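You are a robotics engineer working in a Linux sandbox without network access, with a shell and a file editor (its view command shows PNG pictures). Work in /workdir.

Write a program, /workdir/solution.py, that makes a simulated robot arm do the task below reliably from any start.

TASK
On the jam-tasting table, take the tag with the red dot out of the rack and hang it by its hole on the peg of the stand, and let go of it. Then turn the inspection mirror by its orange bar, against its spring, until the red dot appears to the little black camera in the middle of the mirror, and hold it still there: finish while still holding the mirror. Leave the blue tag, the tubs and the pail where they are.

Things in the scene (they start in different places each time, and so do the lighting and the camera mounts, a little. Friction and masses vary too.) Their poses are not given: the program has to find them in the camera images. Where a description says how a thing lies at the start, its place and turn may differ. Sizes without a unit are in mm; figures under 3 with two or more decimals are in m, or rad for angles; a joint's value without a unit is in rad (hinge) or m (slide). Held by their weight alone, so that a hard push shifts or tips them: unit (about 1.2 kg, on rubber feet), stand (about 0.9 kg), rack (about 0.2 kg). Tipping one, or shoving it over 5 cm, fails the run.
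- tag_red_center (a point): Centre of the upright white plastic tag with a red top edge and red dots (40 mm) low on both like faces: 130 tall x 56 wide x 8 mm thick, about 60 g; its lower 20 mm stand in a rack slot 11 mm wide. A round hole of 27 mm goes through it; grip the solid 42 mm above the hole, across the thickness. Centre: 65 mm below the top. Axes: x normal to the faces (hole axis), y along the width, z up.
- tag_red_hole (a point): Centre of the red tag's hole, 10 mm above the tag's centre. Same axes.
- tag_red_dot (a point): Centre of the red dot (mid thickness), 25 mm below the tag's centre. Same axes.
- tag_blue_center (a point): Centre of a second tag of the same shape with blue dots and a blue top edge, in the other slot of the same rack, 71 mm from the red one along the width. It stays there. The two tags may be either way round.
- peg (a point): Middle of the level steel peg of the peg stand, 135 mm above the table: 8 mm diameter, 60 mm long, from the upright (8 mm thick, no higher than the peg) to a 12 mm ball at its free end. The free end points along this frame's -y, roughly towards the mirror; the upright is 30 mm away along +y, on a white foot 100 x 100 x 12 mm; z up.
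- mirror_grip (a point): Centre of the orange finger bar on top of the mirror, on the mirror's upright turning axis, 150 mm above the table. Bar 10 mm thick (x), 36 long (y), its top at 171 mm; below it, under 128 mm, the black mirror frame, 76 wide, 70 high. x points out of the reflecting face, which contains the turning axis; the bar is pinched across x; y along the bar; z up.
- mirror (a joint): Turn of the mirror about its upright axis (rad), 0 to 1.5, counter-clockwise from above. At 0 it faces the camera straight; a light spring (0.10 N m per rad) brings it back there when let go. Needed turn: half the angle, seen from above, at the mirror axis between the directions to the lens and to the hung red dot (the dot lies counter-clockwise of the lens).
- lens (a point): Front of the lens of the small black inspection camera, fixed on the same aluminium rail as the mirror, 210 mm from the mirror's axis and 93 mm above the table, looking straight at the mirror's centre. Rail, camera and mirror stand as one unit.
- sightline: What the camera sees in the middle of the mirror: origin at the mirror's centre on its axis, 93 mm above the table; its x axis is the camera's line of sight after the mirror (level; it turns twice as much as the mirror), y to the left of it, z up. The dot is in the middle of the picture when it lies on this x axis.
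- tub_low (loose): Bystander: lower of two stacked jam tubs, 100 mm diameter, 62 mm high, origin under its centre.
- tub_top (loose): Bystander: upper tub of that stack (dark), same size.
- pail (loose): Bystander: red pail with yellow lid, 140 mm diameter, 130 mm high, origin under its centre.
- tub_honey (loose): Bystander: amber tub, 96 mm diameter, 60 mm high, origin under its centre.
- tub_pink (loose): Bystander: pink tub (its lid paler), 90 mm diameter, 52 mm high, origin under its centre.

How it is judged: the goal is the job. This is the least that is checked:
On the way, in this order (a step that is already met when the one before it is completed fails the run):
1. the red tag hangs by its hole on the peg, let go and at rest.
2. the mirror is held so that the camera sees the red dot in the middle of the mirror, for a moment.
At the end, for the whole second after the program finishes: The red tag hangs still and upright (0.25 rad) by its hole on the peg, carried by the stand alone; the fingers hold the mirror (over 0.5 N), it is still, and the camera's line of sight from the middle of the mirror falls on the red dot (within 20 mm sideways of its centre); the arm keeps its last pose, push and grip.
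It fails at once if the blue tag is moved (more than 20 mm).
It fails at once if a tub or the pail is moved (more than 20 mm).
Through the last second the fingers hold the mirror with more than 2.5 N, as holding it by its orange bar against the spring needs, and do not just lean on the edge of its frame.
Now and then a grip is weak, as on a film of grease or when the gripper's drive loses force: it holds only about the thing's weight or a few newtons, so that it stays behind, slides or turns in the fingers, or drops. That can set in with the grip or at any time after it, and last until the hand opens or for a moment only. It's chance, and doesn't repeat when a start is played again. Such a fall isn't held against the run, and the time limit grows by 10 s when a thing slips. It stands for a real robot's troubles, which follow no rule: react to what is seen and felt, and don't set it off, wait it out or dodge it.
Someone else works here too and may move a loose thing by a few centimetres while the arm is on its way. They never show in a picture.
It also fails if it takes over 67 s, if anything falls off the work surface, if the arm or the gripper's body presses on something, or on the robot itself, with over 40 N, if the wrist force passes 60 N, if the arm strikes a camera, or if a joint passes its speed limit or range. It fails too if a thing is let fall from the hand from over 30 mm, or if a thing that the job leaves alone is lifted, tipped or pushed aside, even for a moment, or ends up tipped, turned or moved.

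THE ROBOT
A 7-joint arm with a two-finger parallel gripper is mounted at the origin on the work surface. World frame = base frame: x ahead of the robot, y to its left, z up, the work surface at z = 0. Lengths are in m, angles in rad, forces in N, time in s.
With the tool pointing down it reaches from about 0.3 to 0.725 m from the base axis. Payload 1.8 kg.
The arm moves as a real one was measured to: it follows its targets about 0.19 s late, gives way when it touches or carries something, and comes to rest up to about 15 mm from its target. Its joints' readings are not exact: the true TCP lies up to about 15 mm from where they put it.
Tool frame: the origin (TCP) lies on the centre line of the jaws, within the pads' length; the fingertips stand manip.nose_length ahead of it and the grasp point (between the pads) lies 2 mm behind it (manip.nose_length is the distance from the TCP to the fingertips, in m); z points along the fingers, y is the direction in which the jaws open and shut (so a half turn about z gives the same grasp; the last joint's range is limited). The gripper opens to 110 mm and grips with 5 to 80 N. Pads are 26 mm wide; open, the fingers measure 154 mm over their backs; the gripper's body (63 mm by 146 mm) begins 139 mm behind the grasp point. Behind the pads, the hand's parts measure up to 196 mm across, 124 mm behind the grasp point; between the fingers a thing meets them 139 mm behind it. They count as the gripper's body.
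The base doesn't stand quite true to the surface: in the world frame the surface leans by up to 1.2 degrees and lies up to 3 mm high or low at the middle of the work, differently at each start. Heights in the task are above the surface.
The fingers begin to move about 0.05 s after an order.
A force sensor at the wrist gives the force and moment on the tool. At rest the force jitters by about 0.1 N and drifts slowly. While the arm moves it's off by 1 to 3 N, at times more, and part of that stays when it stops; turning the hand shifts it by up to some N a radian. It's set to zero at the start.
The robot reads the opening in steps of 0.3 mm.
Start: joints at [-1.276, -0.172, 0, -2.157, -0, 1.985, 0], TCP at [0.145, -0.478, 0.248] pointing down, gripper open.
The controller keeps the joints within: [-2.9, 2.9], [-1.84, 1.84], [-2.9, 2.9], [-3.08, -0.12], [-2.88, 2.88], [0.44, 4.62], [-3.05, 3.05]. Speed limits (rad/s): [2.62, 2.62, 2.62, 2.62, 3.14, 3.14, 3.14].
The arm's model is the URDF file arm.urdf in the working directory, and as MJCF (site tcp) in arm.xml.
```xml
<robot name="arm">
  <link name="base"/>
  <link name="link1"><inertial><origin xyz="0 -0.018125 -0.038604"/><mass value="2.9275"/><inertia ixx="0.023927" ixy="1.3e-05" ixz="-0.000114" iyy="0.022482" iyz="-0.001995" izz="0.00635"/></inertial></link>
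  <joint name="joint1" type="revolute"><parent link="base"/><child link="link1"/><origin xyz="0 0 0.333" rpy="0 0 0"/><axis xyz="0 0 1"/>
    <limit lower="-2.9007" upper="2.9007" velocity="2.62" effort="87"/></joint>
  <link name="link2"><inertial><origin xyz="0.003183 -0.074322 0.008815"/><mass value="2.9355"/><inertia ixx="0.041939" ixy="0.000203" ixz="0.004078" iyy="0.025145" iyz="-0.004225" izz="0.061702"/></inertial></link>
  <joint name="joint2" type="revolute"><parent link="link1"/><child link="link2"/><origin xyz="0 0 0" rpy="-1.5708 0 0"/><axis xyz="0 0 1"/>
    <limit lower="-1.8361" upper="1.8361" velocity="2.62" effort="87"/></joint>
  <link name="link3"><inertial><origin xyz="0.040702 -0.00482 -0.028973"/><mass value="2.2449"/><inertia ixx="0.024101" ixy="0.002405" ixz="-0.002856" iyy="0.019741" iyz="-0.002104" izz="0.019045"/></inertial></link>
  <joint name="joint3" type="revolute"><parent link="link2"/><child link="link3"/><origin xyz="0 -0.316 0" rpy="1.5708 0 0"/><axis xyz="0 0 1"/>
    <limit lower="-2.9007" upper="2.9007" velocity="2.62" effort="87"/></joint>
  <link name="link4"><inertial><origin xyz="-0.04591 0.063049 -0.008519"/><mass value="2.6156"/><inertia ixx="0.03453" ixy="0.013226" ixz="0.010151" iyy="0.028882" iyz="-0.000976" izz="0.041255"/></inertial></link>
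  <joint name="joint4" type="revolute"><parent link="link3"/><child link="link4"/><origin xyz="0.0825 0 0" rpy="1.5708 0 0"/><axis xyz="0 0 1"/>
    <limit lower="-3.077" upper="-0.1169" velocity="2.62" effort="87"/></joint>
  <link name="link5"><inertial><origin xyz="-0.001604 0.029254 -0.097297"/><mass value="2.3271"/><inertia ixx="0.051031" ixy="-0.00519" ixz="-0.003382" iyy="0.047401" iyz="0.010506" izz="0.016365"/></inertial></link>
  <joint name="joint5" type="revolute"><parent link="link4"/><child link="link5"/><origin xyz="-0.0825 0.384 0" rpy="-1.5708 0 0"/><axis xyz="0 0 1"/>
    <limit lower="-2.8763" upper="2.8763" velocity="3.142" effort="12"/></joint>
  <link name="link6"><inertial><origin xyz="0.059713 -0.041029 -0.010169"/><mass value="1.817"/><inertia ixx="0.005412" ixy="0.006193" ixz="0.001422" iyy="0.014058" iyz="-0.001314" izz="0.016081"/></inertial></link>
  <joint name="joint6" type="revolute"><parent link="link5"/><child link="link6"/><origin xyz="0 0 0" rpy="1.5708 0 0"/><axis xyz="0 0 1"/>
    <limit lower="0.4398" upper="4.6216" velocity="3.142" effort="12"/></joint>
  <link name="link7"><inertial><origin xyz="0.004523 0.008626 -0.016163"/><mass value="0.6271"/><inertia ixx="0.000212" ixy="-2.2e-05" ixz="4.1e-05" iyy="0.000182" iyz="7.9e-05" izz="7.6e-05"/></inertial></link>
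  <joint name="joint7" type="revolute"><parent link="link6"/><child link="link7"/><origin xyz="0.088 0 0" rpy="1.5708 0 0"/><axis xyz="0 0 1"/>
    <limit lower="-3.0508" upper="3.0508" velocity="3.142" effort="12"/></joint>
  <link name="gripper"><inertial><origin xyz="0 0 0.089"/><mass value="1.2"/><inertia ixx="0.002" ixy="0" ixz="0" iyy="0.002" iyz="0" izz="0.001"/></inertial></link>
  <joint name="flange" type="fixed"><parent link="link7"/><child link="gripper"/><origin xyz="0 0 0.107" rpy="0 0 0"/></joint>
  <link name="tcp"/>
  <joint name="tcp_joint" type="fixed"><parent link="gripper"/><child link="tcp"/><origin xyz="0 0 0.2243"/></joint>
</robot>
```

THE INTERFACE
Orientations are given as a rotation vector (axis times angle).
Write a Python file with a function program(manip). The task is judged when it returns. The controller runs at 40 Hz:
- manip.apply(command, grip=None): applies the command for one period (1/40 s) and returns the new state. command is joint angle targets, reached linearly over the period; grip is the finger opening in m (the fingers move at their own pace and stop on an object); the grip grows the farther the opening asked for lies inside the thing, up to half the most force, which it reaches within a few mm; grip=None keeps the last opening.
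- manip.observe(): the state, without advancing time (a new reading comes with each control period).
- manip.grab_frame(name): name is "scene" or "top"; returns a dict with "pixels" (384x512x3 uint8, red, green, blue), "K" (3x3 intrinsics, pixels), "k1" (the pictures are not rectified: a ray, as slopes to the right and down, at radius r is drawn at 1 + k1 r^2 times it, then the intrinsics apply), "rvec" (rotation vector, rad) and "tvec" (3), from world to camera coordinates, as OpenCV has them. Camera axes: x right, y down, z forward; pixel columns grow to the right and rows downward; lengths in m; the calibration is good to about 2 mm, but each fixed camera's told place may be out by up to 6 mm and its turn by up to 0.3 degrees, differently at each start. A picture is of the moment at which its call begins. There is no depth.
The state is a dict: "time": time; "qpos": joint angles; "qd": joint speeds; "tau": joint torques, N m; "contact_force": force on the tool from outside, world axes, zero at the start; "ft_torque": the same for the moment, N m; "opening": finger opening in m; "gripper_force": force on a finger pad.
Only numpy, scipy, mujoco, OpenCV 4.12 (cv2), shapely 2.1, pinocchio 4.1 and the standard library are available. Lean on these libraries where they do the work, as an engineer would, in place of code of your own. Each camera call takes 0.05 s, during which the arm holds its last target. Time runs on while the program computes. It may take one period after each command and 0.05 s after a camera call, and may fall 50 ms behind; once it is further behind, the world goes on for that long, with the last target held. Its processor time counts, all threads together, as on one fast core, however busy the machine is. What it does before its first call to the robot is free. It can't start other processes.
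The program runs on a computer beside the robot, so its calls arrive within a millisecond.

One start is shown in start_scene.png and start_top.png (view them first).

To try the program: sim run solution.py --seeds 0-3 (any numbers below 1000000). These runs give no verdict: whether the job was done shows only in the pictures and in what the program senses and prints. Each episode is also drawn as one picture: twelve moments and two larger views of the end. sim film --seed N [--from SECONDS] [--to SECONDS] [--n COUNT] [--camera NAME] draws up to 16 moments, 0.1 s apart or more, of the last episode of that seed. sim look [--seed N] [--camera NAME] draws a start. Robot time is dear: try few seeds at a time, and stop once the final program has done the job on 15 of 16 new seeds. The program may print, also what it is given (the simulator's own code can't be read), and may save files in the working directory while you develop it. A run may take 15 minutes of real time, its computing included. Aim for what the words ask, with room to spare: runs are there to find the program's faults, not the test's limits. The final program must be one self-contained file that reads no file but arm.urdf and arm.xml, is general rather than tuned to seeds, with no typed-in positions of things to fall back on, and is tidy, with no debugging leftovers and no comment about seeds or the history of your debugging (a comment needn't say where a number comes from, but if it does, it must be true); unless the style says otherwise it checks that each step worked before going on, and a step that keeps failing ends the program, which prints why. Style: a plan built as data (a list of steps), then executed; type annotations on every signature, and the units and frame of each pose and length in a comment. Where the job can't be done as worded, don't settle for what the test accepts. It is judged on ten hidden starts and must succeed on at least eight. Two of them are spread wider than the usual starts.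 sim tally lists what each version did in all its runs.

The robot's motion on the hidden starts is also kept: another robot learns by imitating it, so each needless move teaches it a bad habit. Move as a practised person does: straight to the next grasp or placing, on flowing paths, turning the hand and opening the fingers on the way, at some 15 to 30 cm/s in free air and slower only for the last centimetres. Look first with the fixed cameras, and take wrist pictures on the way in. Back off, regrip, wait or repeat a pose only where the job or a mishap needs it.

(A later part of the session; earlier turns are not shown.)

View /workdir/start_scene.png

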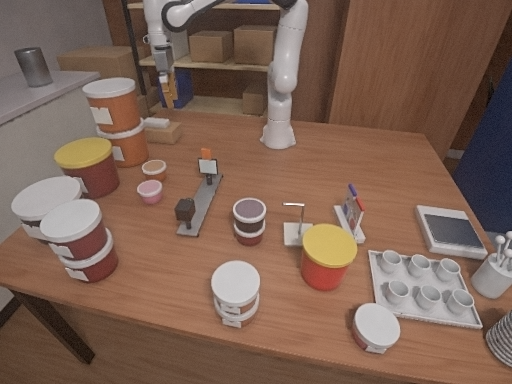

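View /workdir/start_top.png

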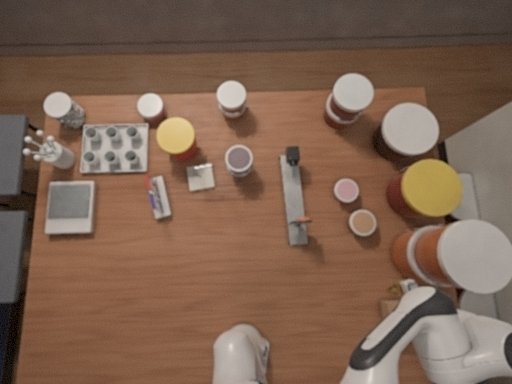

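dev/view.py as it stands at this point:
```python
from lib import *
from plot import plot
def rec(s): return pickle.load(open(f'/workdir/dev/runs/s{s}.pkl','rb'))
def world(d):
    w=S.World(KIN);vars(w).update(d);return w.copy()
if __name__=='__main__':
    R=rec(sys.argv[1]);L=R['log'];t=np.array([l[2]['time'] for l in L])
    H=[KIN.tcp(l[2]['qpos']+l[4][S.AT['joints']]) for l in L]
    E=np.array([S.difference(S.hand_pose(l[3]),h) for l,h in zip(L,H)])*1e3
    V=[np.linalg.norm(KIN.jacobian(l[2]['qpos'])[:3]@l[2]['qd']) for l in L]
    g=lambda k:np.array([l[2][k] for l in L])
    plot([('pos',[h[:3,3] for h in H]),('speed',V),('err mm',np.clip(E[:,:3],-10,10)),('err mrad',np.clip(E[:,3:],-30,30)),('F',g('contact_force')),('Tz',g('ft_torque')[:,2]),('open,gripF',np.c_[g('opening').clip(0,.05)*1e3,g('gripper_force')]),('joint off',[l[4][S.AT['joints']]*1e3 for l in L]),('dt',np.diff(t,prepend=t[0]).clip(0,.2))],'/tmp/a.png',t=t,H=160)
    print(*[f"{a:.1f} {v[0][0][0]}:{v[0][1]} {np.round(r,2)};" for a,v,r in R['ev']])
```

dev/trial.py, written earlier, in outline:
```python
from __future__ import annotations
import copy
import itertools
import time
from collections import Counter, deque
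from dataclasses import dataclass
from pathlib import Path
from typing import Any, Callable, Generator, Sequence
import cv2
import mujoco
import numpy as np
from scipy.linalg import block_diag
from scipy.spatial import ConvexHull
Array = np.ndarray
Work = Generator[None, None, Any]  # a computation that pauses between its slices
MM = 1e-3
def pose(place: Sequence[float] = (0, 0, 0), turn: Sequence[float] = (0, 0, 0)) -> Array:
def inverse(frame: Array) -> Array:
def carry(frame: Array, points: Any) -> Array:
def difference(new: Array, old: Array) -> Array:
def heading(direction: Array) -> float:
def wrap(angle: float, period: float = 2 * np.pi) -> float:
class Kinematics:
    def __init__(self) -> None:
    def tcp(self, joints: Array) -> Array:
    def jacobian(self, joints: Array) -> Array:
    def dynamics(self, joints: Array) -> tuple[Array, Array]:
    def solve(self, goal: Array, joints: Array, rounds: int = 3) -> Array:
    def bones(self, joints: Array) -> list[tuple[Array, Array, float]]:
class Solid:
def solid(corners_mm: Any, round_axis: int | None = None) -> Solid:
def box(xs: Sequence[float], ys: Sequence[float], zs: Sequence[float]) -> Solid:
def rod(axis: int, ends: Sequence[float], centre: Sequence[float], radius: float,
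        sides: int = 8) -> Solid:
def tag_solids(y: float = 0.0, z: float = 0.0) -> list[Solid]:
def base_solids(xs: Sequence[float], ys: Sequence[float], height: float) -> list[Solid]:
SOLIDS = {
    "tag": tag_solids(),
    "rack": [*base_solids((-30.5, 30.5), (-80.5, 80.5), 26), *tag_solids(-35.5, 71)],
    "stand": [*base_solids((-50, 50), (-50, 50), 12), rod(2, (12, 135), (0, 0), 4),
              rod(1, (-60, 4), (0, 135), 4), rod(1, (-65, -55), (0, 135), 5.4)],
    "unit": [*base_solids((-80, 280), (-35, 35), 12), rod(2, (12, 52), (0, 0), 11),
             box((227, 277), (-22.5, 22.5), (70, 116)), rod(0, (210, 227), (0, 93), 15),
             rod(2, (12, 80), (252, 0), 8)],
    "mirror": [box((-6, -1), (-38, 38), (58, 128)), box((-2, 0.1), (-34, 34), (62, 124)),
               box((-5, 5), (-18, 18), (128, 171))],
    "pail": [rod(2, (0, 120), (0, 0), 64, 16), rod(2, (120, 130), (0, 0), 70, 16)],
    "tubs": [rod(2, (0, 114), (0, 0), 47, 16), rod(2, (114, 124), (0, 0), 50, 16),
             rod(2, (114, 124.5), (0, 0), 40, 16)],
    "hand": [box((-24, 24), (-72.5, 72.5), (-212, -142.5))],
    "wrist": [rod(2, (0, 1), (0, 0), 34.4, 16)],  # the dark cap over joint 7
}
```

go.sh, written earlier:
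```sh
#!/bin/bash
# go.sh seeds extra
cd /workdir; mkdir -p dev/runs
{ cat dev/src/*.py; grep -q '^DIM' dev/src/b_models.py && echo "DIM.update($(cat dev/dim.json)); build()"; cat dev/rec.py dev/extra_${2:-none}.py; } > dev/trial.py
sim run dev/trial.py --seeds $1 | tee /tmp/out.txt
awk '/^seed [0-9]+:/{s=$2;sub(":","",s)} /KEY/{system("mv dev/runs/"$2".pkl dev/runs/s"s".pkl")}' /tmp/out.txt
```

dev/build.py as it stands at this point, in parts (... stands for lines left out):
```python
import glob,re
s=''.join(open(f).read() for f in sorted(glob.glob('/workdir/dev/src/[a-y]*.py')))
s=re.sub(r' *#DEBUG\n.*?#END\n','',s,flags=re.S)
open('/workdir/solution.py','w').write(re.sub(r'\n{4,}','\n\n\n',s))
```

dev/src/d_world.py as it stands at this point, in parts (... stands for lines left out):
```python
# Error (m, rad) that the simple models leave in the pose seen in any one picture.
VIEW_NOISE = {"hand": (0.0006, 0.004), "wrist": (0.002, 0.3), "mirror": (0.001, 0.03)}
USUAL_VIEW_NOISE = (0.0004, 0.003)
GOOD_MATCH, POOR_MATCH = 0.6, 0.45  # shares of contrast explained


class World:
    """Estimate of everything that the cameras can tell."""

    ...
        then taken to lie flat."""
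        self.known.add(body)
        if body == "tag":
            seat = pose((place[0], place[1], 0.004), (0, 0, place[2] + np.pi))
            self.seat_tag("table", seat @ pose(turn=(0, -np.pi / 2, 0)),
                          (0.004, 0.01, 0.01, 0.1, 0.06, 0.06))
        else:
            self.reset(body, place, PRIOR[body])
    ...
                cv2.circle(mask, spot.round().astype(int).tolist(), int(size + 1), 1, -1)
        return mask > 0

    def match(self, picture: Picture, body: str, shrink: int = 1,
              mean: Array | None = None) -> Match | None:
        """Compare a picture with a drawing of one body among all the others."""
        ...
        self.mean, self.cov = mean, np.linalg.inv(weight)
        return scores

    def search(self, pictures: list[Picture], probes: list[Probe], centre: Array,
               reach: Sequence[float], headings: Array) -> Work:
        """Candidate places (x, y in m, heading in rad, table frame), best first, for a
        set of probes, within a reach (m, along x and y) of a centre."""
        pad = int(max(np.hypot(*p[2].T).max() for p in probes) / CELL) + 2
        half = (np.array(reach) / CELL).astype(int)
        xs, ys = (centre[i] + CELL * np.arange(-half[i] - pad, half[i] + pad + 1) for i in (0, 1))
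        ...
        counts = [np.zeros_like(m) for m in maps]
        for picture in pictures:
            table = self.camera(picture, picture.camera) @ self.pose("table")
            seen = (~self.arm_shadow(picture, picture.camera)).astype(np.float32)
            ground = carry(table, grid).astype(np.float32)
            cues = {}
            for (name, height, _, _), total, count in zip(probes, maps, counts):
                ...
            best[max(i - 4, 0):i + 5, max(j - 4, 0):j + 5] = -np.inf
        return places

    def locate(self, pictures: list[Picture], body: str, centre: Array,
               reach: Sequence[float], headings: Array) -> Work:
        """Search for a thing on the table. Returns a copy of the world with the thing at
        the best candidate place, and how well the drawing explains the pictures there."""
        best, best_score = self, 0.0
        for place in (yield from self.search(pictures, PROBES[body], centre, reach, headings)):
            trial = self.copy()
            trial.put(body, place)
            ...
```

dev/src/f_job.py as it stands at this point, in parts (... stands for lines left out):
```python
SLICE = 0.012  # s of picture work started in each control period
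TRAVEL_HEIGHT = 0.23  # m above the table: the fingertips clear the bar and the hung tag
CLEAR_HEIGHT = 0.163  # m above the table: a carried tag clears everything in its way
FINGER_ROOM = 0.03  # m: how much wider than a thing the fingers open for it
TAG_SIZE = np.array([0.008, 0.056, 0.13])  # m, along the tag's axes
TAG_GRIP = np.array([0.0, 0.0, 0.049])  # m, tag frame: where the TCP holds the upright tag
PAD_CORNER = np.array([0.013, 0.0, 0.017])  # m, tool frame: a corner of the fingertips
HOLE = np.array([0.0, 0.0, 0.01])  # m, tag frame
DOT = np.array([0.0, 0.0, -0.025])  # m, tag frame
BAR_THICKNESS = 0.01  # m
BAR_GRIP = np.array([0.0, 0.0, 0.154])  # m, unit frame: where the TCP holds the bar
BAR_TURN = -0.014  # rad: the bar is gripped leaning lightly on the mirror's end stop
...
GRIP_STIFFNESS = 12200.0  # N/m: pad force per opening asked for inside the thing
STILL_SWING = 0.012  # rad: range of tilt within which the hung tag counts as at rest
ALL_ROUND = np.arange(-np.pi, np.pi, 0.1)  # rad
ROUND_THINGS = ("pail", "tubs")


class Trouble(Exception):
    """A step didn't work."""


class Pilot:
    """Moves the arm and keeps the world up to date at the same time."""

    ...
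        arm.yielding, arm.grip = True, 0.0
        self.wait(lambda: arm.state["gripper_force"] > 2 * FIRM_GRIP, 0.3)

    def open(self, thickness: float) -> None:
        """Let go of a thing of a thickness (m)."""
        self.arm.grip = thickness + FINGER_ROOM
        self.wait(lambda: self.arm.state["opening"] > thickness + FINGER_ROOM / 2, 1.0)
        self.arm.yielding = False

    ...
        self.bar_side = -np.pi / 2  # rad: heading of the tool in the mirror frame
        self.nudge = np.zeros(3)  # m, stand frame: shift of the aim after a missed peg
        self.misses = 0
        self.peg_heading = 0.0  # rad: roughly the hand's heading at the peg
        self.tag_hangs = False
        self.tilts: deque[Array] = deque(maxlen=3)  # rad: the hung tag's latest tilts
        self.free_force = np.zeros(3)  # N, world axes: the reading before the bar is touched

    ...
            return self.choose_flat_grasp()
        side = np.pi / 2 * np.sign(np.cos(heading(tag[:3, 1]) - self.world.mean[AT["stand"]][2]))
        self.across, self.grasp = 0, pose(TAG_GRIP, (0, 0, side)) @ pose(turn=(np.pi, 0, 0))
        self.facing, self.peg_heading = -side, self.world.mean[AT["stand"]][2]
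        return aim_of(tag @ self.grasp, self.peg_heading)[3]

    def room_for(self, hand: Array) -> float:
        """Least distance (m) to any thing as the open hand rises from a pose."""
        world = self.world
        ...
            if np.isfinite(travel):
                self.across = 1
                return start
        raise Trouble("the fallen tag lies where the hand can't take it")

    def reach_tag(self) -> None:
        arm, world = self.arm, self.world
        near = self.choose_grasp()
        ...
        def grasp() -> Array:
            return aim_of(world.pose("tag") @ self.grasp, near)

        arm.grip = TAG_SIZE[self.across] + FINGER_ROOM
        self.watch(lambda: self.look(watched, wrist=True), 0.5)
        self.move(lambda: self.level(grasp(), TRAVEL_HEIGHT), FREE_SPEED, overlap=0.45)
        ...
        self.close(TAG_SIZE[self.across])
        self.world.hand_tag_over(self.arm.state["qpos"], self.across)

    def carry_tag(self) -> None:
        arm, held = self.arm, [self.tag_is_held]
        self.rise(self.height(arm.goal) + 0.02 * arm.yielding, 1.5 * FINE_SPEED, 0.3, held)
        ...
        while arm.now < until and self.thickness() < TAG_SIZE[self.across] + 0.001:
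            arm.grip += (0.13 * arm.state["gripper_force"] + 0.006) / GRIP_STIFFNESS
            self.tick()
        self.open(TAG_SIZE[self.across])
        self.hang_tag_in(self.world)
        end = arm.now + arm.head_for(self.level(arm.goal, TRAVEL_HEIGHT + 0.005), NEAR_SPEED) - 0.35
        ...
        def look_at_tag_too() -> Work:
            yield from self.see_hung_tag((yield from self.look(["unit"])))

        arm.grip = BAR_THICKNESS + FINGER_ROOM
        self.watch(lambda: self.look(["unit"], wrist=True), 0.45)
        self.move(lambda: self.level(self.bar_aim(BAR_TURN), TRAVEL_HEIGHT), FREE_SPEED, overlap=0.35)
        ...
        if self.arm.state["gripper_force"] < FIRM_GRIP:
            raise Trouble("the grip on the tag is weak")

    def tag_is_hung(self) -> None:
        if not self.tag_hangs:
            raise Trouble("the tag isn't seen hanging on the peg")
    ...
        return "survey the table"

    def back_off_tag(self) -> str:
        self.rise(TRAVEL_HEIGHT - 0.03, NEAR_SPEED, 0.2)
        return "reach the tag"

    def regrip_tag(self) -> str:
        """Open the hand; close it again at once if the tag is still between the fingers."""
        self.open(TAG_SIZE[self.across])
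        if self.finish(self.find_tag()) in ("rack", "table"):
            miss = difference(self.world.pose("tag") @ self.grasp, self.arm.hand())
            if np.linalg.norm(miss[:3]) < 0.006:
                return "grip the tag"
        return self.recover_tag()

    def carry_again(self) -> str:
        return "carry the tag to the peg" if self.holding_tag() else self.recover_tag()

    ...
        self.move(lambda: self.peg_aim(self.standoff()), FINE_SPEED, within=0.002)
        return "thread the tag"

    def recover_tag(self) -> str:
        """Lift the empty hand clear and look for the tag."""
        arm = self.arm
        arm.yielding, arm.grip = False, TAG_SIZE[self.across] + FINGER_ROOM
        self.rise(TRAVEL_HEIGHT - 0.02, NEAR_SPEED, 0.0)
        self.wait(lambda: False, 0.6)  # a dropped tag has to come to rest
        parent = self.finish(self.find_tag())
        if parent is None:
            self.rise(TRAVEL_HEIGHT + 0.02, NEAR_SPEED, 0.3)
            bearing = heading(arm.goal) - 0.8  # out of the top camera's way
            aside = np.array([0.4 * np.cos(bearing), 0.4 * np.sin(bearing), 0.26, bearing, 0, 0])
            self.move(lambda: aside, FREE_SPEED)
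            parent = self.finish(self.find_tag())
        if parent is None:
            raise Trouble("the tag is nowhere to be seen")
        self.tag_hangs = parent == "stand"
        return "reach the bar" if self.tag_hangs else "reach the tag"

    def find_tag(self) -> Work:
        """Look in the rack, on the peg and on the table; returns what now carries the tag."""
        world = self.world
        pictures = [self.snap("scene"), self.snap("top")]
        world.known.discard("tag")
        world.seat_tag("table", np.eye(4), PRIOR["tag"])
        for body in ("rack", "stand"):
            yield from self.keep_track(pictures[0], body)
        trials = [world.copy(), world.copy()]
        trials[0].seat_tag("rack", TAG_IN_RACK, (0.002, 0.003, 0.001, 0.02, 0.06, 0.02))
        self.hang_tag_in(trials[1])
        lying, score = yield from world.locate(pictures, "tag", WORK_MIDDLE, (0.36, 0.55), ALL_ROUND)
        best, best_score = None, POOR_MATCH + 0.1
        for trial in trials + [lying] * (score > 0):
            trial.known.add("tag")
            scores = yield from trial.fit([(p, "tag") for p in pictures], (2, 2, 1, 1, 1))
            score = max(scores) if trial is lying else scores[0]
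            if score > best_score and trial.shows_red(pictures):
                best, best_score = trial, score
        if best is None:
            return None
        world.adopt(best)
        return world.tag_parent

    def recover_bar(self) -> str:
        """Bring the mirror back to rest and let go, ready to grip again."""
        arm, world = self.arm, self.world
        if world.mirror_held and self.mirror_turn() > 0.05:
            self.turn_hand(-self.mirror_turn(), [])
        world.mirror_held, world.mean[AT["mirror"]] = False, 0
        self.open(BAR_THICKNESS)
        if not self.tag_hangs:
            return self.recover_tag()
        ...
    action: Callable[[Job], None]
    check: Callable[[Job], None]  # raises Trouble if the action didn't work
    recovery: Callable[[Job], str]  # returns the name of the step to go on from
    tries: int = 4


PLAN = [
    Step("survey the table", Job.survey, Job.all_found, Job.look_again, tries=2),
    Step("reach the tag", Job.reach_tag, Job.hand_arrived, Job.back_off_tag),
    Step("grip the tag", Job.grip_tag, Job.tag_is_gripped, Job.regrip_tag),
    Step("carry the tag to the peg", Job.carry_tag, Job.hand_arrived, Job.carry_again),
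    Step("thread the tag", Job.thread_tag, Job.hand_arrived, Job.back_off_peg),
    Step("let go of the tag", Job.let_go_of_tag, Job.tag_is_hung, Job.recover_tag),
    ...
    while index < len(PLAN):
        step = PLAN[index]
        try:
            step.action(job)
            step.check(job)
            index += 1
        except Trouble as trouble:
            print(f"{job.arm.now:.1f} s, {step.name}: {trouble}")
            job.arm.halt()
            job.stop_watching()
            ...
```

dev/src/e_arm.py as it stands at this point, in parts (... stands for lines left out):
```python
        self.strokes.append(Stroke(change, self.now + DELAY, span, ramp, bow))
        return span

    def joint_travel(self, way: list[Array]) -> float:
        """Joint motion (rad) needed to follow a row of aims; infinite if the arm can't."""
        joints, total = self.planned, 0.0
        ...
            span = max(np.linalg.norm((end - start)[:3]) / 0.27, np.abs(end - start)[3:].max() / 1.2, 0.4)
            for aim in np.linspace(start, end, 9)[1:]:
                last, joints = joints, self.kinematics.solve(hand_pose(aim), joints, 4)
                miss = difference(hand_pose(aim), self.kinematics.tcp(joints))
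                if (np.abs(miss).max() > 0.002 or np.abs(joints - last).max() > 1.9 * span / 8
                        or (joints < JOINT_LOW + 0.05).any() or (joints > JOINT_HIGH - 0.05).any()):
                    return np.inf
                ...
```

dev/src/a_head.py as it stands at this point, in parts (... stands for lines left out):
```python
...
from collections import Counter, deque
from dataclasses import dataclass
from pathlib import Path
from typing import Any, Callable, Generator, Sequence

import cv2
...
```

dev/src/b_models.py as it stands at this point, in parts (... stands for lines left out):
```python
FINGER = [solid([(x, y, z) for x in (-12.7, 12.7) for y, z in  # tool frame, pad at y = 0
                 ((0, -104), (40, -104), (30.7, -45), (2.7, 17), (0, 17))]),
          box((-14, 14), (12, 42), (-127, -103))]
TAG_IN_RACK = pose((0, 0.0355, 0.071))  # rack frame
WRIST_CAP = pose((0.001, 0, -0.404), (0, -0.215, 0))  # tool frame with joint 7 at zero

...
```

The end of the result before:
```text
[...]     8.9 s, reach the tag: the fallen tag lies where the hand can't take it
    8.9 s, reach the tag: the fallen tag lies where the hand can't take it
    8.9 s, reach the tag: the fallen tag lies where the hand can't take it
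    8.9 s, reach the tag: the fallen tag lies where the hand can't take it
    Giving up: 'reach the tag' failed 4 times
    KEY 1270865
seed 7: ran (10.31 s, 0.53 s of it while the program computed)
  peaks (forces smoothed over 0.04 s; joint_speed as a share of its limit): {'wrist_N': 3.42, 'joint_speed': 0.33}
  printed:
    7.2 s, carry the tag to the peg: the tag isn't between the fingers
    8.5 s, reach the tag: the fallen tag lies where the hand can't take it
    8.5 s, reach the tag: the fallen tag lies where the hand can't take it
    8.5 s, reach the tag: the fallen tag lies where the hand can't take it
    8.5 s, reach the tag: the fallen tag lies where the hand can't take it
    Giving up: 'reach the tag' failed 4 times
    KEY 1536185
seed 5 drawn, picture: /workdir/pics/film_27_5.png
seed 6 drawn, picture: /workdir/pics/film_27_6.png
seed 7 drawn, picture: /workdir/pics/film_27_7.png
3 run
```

```bash
cd /workdir; cat > dev/last.py <<'E'
from view import *
T=[]
for s in sys.argv[1:]:
    R=rec(s);w=world(R['end']);st=R['log'][-1][2];print(s,w.tag_parent,w.pose('tag',st['qpos'])[:3].round(3).tolist(),R['ev'][-4:])
    for cam,(x0,y0) in(('scene',(200,130)),('top',(120,120))):
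        n,f,st,_=[p for p in R['pics'] if p[0]==cam][-1];p=pic(n,f,st);im=cv2.resize(np.ascontiguousarray(p.pixels[y0:y0+150,x0:x0+210,::-1]),None,fx=4,fy=4,interpolation=cv2.INTER_CUBIC)
        for u in p.project(S.carry(w.camera(p,cam)@w.pose('tag',p.joints),S.SOLIDS['tag'][0].corners)):cv2.circle(im,((u-(x0,y0)+.5)*4).astype(int).tolist(),2,(0,255,0),-1)
        T.append(im)
grid(T,2,'/tmp/a.png')
E
python dev/last.py 5 6 7
```

View /tmp/a.png

```text
5 table [[0.219, -0.971, 0.091, 0.663], [0.019, -0.089, -0.996, 0.022], [0.976, 0.22, -0.001, 0.008]] [(8.025, [('scene', 'tag'), ('top', 'tag')], [0.822759333276544, 0.0]), (8.075, [('scene', 'tag'), ('top', 'tag')], [0.575455047690435, 0.0]), (8.15, [('scene', 'tag'), ('top', 'tag')], [0.5260417361525678, 0.0]), (8.2, [('scene', 'tag'), ('top', 'tag')], [0.8780778456691152, 0.0])]
6 table [[-0.052, -0.808, 0.587, 0.768], [0.034, -0.589, -0.808, 0.202], [0.998, -0.022, 0.058, 0.004]] [(8.75, [('scene', 'tag'), ('top', 'tag')], [0.41585703323117296, 0.0]), (8.8, [('scene', 'tag'), ('top', 'tag')], [0.5316208145900372, 0.0]), (8.875, [('scene', 'tag'), ('top', 'tag')], [0.4429819647281422, 0.572072596598717]), (8.925, [('scene', 'tag'), ('top', 'tag')], [0.4554724704796107, 0.5721559149992059])]
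7 table [[-0.146, -0.106, 0.984, 0.542], [-0.035, -0.993, -0.112, 0.189], [0.989, -0.051, 0.141, 0.009]] [(8.325, [('scene', 'tag'), ('top', 'tag')], [0.7770101331500306, 0.0]), (8.375, [('scene', 'tag'), ('top', 'tag')], [0.4938054439438143, 0.0]), (8.425, [('scene', 'tag'), ('top', 'tag')], [0.4339976363768231, 0.0]), (8.475, [('scene', 'tag'), ('top', 'tag')], [0.9301855349280135, 0.0])]
```

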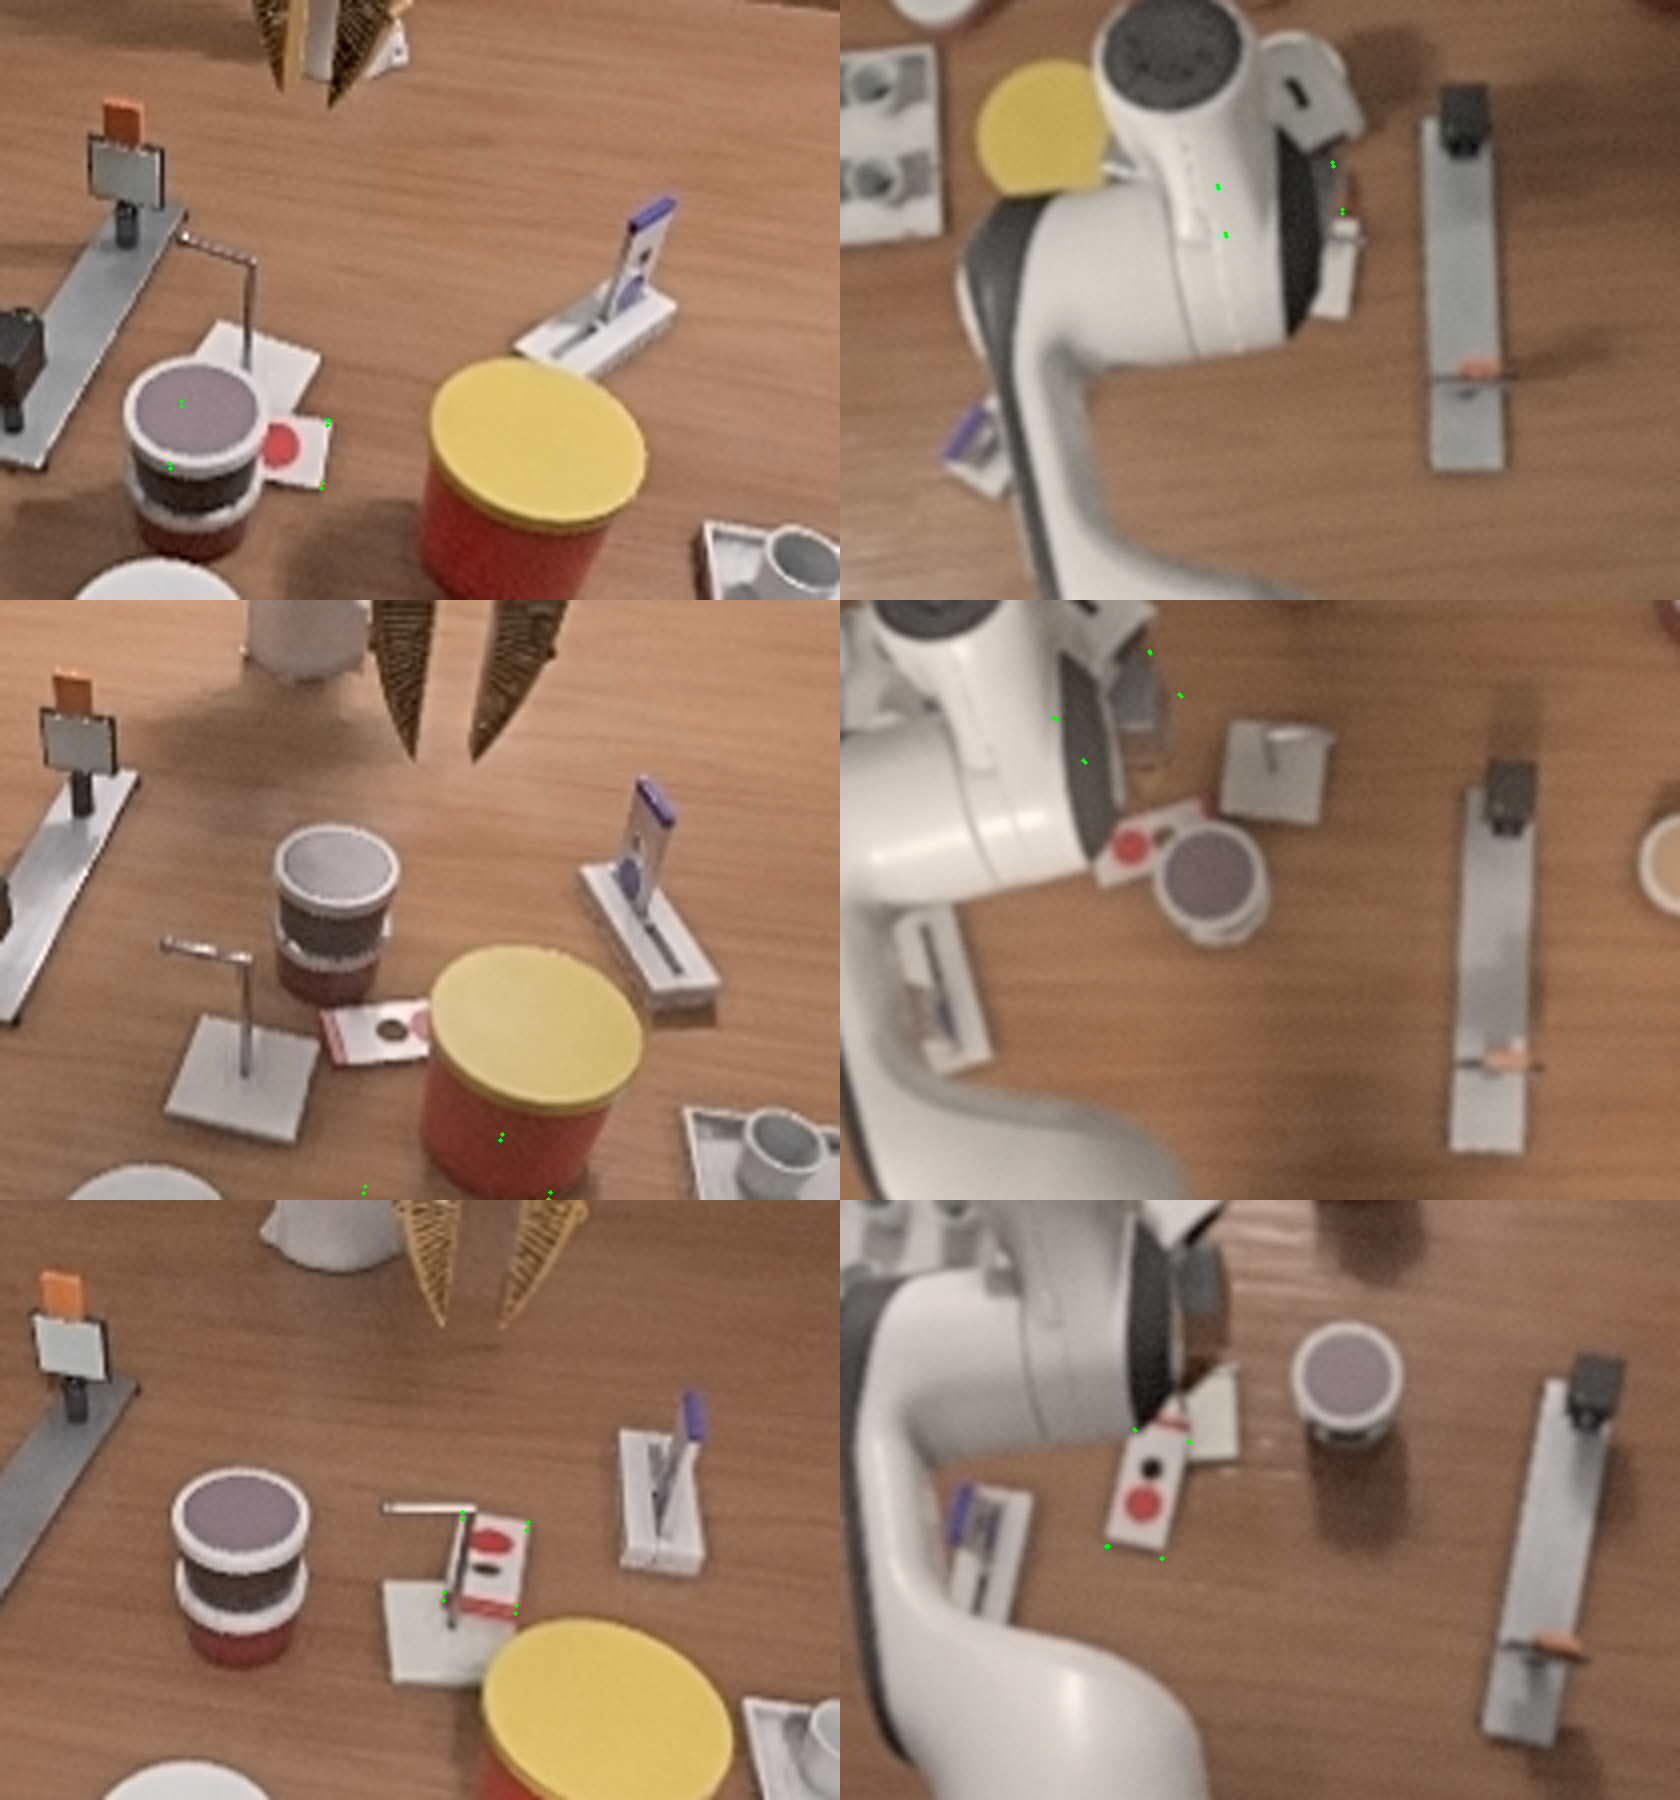

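```bash
cd /workdir; cat > dev/ed.py <<'E'
def sub(f,*pairs):
    f='/workdir/dev/src/'+f;s=open(f).read()
    for a,b in pairs:
        if isinstance(a,tuple):
            i=s.index(a[0]);j=s.index(a[1],i);s=s[:i]+b+s[j:]
        else:
            assert a in s,a
            s=s.replace(a,b)
    open(f,'w').write(s)
E
python - <<'E'
import sys;sys.path.insert(0,'dev')
from ed import sub
sub('d_world.py',
('    def match(self','''    def in_plain_view(self, picture: Picture, body: str) -> Array:
        """Mask (0 or 1) of the pixels where neither the arm nor a tub or pail hides a body."""
        seen = (~self.arm_shadow(picture, picture.camera)).astype(np.float32)
        if body not in ROUND_THINGS:
            for thing in self.known.intersection(ROUND_THINGS):
                frame = self.camera(picture, picture.camera) @ self.pose(thing)
                spots = picture.project(carry(frame, np.vstack([s.corners for s in SOLIDS[thing]])))
                cv2.fillConvexPoly(seen, cv2.convexHull(spots.round().astype(np.int32)), 0.0)
        return seen

    def match(self'''),
('pictures: list[Picture], probes: list[Probe], centre','pictures: list[Picture], body: str, centre'),
('''for a
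        set of probes, within''','''for a
        body, within'''),
('        pad = int(','        probes = PROBES[body]\n        pad = int('),
('(~self.arm_shadow(picture, picture.camera)).astype(np.float32)\n            ground','self.in_plain_view(picture, body)\n            ground'),
('self.search(pictures, PROBES[body],','self.search(pictures, body,'),
('GOOD_MATCH, POOR_MATCH =','ROUND_THINGS = ("pail", "tubs")\nGOOD_MATCH, POOR_MATCH ='),
('''            seat = pose((place[0], place[1], 0.004), (0, 0, place[2] + np.pi))
            self.seat_tag("table", seat @ pose(turn=(0, -np.pi / 2, 0)),
                          (0.004, 0.01, 0.01, 0.1, 0.06, 0.06))''','''            self.seat_tag("table", lying_flat(place), (0.004, 0.01, 0.01, 0.1, 0.08, 0.08))'''),
('class World:','''def lying_flat(place: Sequence[float]) -> Array:
    """Table-frame pose of the tag lying at x, y (m), its top towards a heading (rad)."""
    return (pose((place[0], place[1], 0.004), (0, 0, place[2] + np.pi))
            @ pose(turn=(0, -np.pi / 2, 0)))


class World:'''),
)
sub('e_arm.py',
('''                miss = difference(hand_pose(aim), self.kinematics.tcp(joints))
                if (np.abs(miss).max() > 0.002 or''','''                tcp = self.kinematics.tcp(joints)
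                folded = joints[5] < 0.95 or np.hypot(*carry(tcp, (0, 0, -0.33))[:2]) < 0.27
                if (folded or np.abs(difference(hand_pose(aim), tcp)).max() > 0.002
                        or'''),
('''    def joint_travel(self, way: list[Array]) -> float:''','''    def joint_travel(self, way: list[Array]) -> float:'''),
)
sub('f_job.py',
('ROUND_THINGS = ("pail", "tubs")\n',''),
('FINGER_ROOM = 0.03  # m: how much wider than a thing the fingers open for it','FINGER_ROOM = 0.026  # m: how much wider than a thing the fingers open for it\nTAG_OPENING = (0.034, 0.073)  # m: opening for the tag\'s thickness, and for its width'),
('''    def open(self, thickness: float) -> None:
        """Let go of a thing of a thickness (m)."""
        self.arm.grip = thickness + FINGER_ROOM
        self.wait(lambda: self.arm.state["opening"] > thickness + FINGER_ROOM / 2, 1.0)''','''    def open(self, opening: float) -> None:
        """Let go, to an opening (m)."""
        self.arm.grip = opening
        self.wait(lambda: self.arm.state["opening"] > opening - 0.008, 1.0)'''),
('FINGER_ROOM = 0.026  # m: how much wider than a thing the fingers open for it\n',''),
('self.open(TAG_SIZE[self.across])','self.open(TAG_OPENING[self.across])'),
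('TAG_SIZE[self.across] + FINGER_ROOM','TAG_OPENING[self.across]'),
('BAR_THICKNESS + FINGER_ROOM','BAR_OPENING'),('self.open(BAR_THICKNESS)','self.open(BAR_OPENING)'),
('BAR_THICKNESS = 0.01  # m','BAR_THICKNESS, BAR_OPENING = 0.01, 0.036  # m'),
('        self.peg_heading = 0.0','        self.hangable = True  # whether this grasp can stand the tag up at the peg\n        self.peg_heading = 0.0'),
('        self.facing, self.peg_heading = -side,','        self.hangable = True\n        self.facing, self.peg_heading = -side,'),
(('    def room_for','    def reach_tag'),'''    def fits(self, hand: Array) -> bool:
        """Whether the hand, open for the tag's width, can come straight down to a pose."""
        world = self.world
        pieces = world.solids("hand", TAG_OPENING[1]) + [WRIST_BULK]
        skin = carry(hand, np.vstack([np.linspace(a, b, 7) for piece in pieces
                                      for a, b in itertools.combinations(piece.corners, 2)]))
        swept = np.vstack([np.c_[skin + (0, 0, lift), np.ones(len(skin))] for lift in (0, 0.04, 0.09)])
        for body in world.known - {"hand", "wrist", "tag"}:
            for piece in SOLIDS[body]:
                top = piece.corners[:, 2].max()
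                room = (piece.planes @ inverse(world.pose(body)) @ swept.T).max(0).min()
                if top > 0.001 and room < (0.004 if top > 0.013 else -0.0005):
                    return False
        return True

    def width_grasps(self, tag: Array, leans: Sequence[float], alongs: Sequence[float]
                     ) -> Iterator[Array]:
        """TCP poses, in the frame of a lying tag, that fit across its width; leaning (rad)
        over its top end, at distances (m) from its centre."""
        for lean, along, lift in itertools.product(leans, alongs, (0.0005, 0.003)):
            corner = pose((lift - TAG_SIZE[0] / 2, 0, along), (0, -np.pi / 2 - lean, 0))
            grasp = corner @ pose(-PAD_CORNER * (np.sign(lean), 1, 1))
            if self.fits(tag @ grasp):
                yield from (grasp, grasp @ pose(turn=(0, 0, np.pi)))

    def way_with(self, grasp: Array, start: Array, end: Array) -> tuple[float, float, float]:
        """For taking the tag from one pose to another: the joint motion (rad, infinite if
        the arm can't) and the hand's headings (rad) at both."""
        pick = aim_of(start @ grasp, heading(start[:3, 3]))
        put = aim_of(end @ grasp, heading(end[:3, 3]))
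        way = [self.arm.goal, self.level(pick, TRAVEL_HEIGHT), pick,
               self.level(pick, 0.27), self.level(put, 0.27), put]
        return self.arm.joint_travel(way), pick[3], put[3]

    def hanging_grasp(self, tag: Array) -> tuple[Array, float, float, float] | None:
        """A grasp of a lying tag that can stand it up at the peg, with the tag's facing
        there and the hand's headings (rad) at the start and at the peg."""
        for grasp in self.width_grasps(tag, (0.75, 0.55), (0.025, 0.045)):
            options = []
            for facing in (-np.pi / 2, np.pi / 2):
                hung = pose(np.array([0, BEFORE_PEG, PEG_HEIGHT]) - HOLE, (0, 0, facing))
                options.append((*self.way_with(grasp, tag, self.world.pose("stand") @ hung), facing))
            travel, start, end, facing = min(options)
            if np.isfinite(travel):
                return grasp, facing, start, end
        return None

    def open_spot(self) -> Array:
        """Pose for laying the tag down, far from the things, where a hanging grasp fits."""
        world = self.world
        things = np.vstack([carry(world.pose(body), piece.corners)[:, :2] for body in
                            world.known - {"hand", "wrist", "tag"} for piece in SOLIDS[body]])
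        bearings = np.linspace(heading(world.pose("unit")[:3, 3]), heading(world.pose("rack")[:3, 3]), 9)
        spots = [radius * np.array([np.cos(b), np.sin(b)]) for radius in (0.36, 0.42, 0.48)
                 for b in bearings[2:]]
        for spot in sorted(spots, key=lambda s: -np.hypot(*(things - s).T).min())[:3]:
            for turn in (np.pi / 2, -np.pi / 2, 2.1, -2.1, 1.0, -1.0):
                tag = world.pose("table") @ lying_flat((*spot, heading(spot) + turn))
                if self.hanging_grasp(tag) is not None:
                    return tag
        raise Trouble("there is no room to regrip the fallen tag")

    def choose_flat_grasp(self) -> float:
        """Set the grasp for a fallen tag. In a tight place it's one that only gets it out."""
        tag = self.world.pose("tag")
        direct = self.hanging_grasp(tag)
        self.across, self.hangable = 1, direct is not None
        if direct is not None:
            self.grasp, self.facing, start, self.peg_heading = direct
            return start
        self.spot = self.open_spot()
        for grasp in self.width_grasps(tag, (0, 0.3, -0.3, 0.6, -0.6), (0, 0.02, -0.02, 0.04, -0.04, 0.055, -0.055)):
            travel, start, self.peg_heading = self.way_with(grasp, tag, self.spot)
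            if np.isfinite(travel) and self.fits(self.spot @ grasp):
                self.grasp = grasp
                return start
        raise Trouble("the fallen tag lies where the hand can't take it")

'''),
('''    def carry_tag(self)''','''    def lay_tag_down(self) -> None:
        """Lift a fallen tag out of a tight place and lay it in the open."""
        arm, world, held = self.arm, self.world, [self.tag_is_held]
        down = aim_of(self.spot @ inverse(self.tag_in_hand()), self.peg_heading)
        arm.yielding = False
        self.rise(TRAVEL_HEIGHT, NEAR_SPEED, 0.3, held)
        self.move(lambda: self.level(down, TRAVEL_HEIGHT), FREE_SPEED, 0.4, held)
        self.move(lambda: down + (0, 0, 0.002, 0, 0, 0), NEAR_SPEED, 0.0, held, within=0.002)
        self.open(TAG_OPENING[1])
        world.seat_tag("table", inverse(world.pose("table")) @ self.spot,
                       (0.0003, 0.004, 0.004, 0.05, 0.003, 0.003))
        self.rise(0.12, NEAR_SPEED, 0.3)
        self.tag_lies = self.finish(self.refine(self.snap("scene"), "tag", (2, 2, 1, 1)))
        self.rise(TRAVEL_HEIGHT - 0.03, NEAR_SPEED, 0.3)

    def carry_tag(self)'''),
('''        self.tag_hangs = False
''','''        self.spot = np.eye(4)  # where a fallen tag is laid for a better grasp
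        self.tag_hangs = self.tag_lies = False
'''),
('''    def tag_is_hung(''','''    def tag_is_laid(self) -> None:
        if not self.tag_lies:
            raise Trouble("the tag isn't seen where it was laid")

    def tag_is_hung('''),
('''        self.rise(TRAVEL_HEIGHT - 0.03, NEAR_SPEED, 0.2)
        return "reach the tag"''','''        self.rise(TRAVEL_HEIGHT - 0.03, NEAR_SPEED, 0.2)
        return "reach the tag" if self.world.tag_parent == "rack" else self.recover_tag()'''),
(('    def regrip_tag','    def carry_again'),'''    def regrip_tag(self) -> str:
        """Open the hand; close it again at once if the tag still stands between the fingers."""
        self.open(TAG_OPENING[self.across])
        if self.finish(self.find_tag(fallen=False)) == "rack":
            miss = difference(self.world.pose("tag") @ self.grasp, self.arm.hand())
            if np.linalg.norm(miss[:3]) < 0.006:
                return "grip the tag"
        return self.recover_tag()

'''),
(('    def recover_tag','    def recover_bar'),'''    def recover_tag(self) -> str:
        """Lift the empty hand clear and look for the tag; if it has fallen, from both
        cameras, with the arm out of their way."""
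        arm = self.arm
        self.open(TAG_OPENING[self.across])
        self.rise(TRAVEL_HEIGHT - 0.03, NEAR_SPEED, 0.1)
        parent = self.finish(self.find_tag(fallen=False))
        if parent is None:
            self.rise(TRAVEL_HEIGHT, NEAR_SPEED, 0.3)
            bearing = heading(arm.goal) - 0.75
            aside = np.array([0.36 * np.cos(bearing), 0.36 * np.sin(bearing), 0.26, bearing, 0, 0])
            self.move(lambda: aside, FREE_SPEED)
            parent = self.finish(self.find_tag(fallen=True))
        if parent is None:
            raise Trouble("the tag isn't seen in the rack, on the peg or lying on the table")
        self.tag_hangs = parent == "stand"
        return "reach the bar" if self.tag_hangs else "reach the tag"

    def find_tag(self, fallen: bool) -> Work:
        """Look in the rack, on the peg and, if asked, all over the table; returns what
        now carries the tag."""
        world = self.world
        pictures = [self.snap(name) for name in ("scene", "top")[:1 + fallen]]
        world.known.discard("tag")
        world.seat_tag("table", np.eye(4), PRIOR["tag"])
        for body in world.known.intersection(("rack", "stand", *ROUND_THINGS)):
            yield from self.keep_track(pictures[0], body)
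        trials = [world.copy(), world.copy()]
        trials[0].seat_tag("rack", TAG_IN_RACK, (0.002, 0.003, 0.001, 0.02, 0.06, 0.02))
        self.hang_tag_in(trials[1])
        if fallen:
            lying, score = yield from world.locate(pictures, "tag", WORK_MIDDLE, (0.36, 0.55), ALL_ROUND)
            trials += [lying] * (score > 0)
        best, best_score = None, GOOD_MATCH
        for trial in trials:
            trial.known.add("tag")
            scores = yield from trial.fit([(p, "tag") for p in pictures], (2, 2, 1, 1, 1))
            score = max(scores) if trial.tag_parent == "table" else scores[0]
            if score > best_score and trial.shows_red(pictures):
                best, best_score = trial, score
        if best is None:
            return None
        world.adopt(best)
        return world.tag_parent

'''),
('''    tries: int = 4
''','''    tries: int = 4
    needed: Callable[[Job], bool] = lambda job: True
    then: str | None = None  # the step that follows, if not the next one
'''),
('''    Step("carry the tag''','''    Step("lay a fallen tag in the open", Job.lay_tag_down, Job.tag_is_laid, Job.recover_tag,
         needed=lambda job: not job.hangable, then="reach the tag"),
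    Step("carry the tag'''),
('''            step.action(job)
            step.check(job)
            index += 1
''','''            needed = step.needed(job)
            if needed:
                step.action(job)
                step.check(job)
            index = names.index(step.then) if needed and step.then else index + 1
'''),
('''        except Trouble as trouble:
''','''        except Hopeless as end:
            print(f"Giving up: {end}")
            return
        except Trouble as trouble:
'''),
('raise Trouble("there is no room','raise Hopeless("there is no room'),('raise Trouble("the fallen tag lies','raise Hopeless("the fallen tag lies'),
('class Pilot:','''class Hopeless(Trouble):
    """Trying again wouldn't help."""


class Pilot:'''),
)
sub('a_head.py',('Generator, Sequence','Generator, Iterator, Sequence'))
sub('b_models.py',('TAG_IN_RACK =','WRIST_BULK = box((-55, 55), (-55, 55), (-400, -212))  # tool frame\nTAG_IN_RACK ='))
E
dev/go.sh 5-7 d1; python dev/last.py 5 6 7 >/dev/null
```

```text
seed 5: stopped at 62.16 s: the program stopped with an error, or used up its computing time (62.16 s, 0.16 s of it while the program computed)
  peaks (forces smoothed over 0.04 s; joint_speed as a share of its limit): {'wrist_N': 6.14, 'joint_speed': 0.52}
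  printed:
    Traceback (most recent call last):
      File "/workdir/dev/trial.py", line 1758, in program
        _pk.dump(_REC, open(f'/workdir/dev/runs/{key}.pkl', 'wb')); print('KEY', key)
        ~~~~~~~~^^^^^^^^^^^^^^^^^^^^^^^^^^^^^^^^^^^^^^^^^^^^^^^^^^
    OSError: [Errno 27] File too large
    7.2 s, carry the tag to the peg: the tag isn't between the fingers
    39.1 s, grip the tag: the tag isn't between the fingers
    47.1 s, grip the tag: the tag isn't between the fingers
    54.7 s, grip the tag: the tag isn't between the fingers
    62.2 s, grip the tag: the tag isn't between the fingers
    Giving up: 'grip the tag' failed 4 times
seed 6: ran (12.55 s, 0.23 s of it while the program computed)
  peaks (forces smoothed over 0.04 s; joint_speed as a share of its limit): {'wrist_N': 3.33, 'joint_speed': 0.32}
  printed:
    7.7 s, carry the tag to the peg: the tag isn't between the fingers
    Giving up: the fallen tag lies where the hand can't take it
    KEY 1270865
seed 7: ran (27.37 s)
  peaks (forces smoothed over 0.04 s; joint_speed as a share of its limit): {'wrist_N': 3.96, 'joint_speed': 0.58}
  printed:
    7.5 s, carry the tag to the peg: the tag isn't between the fingers
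    Done at 26.1 s: the tag hangs and the mirror is held on its dot
    KEY 1536185
seed 5 drawn, picture: /workdir/pics/film_30_5.png
seed 6 drawn, picture: /workdir/pics/film_30_6.png
seed 7 drawn, picture: /workdir/pics/film_30_7.png
3 run
sh: -c: line 1: syntax error near unexpected token `('
sh: -c: line 1: `mv dev/runs/open(f'/workdir/dev/runs/{key}.pkl',.pkl dev/runs/s5.pkl'
```

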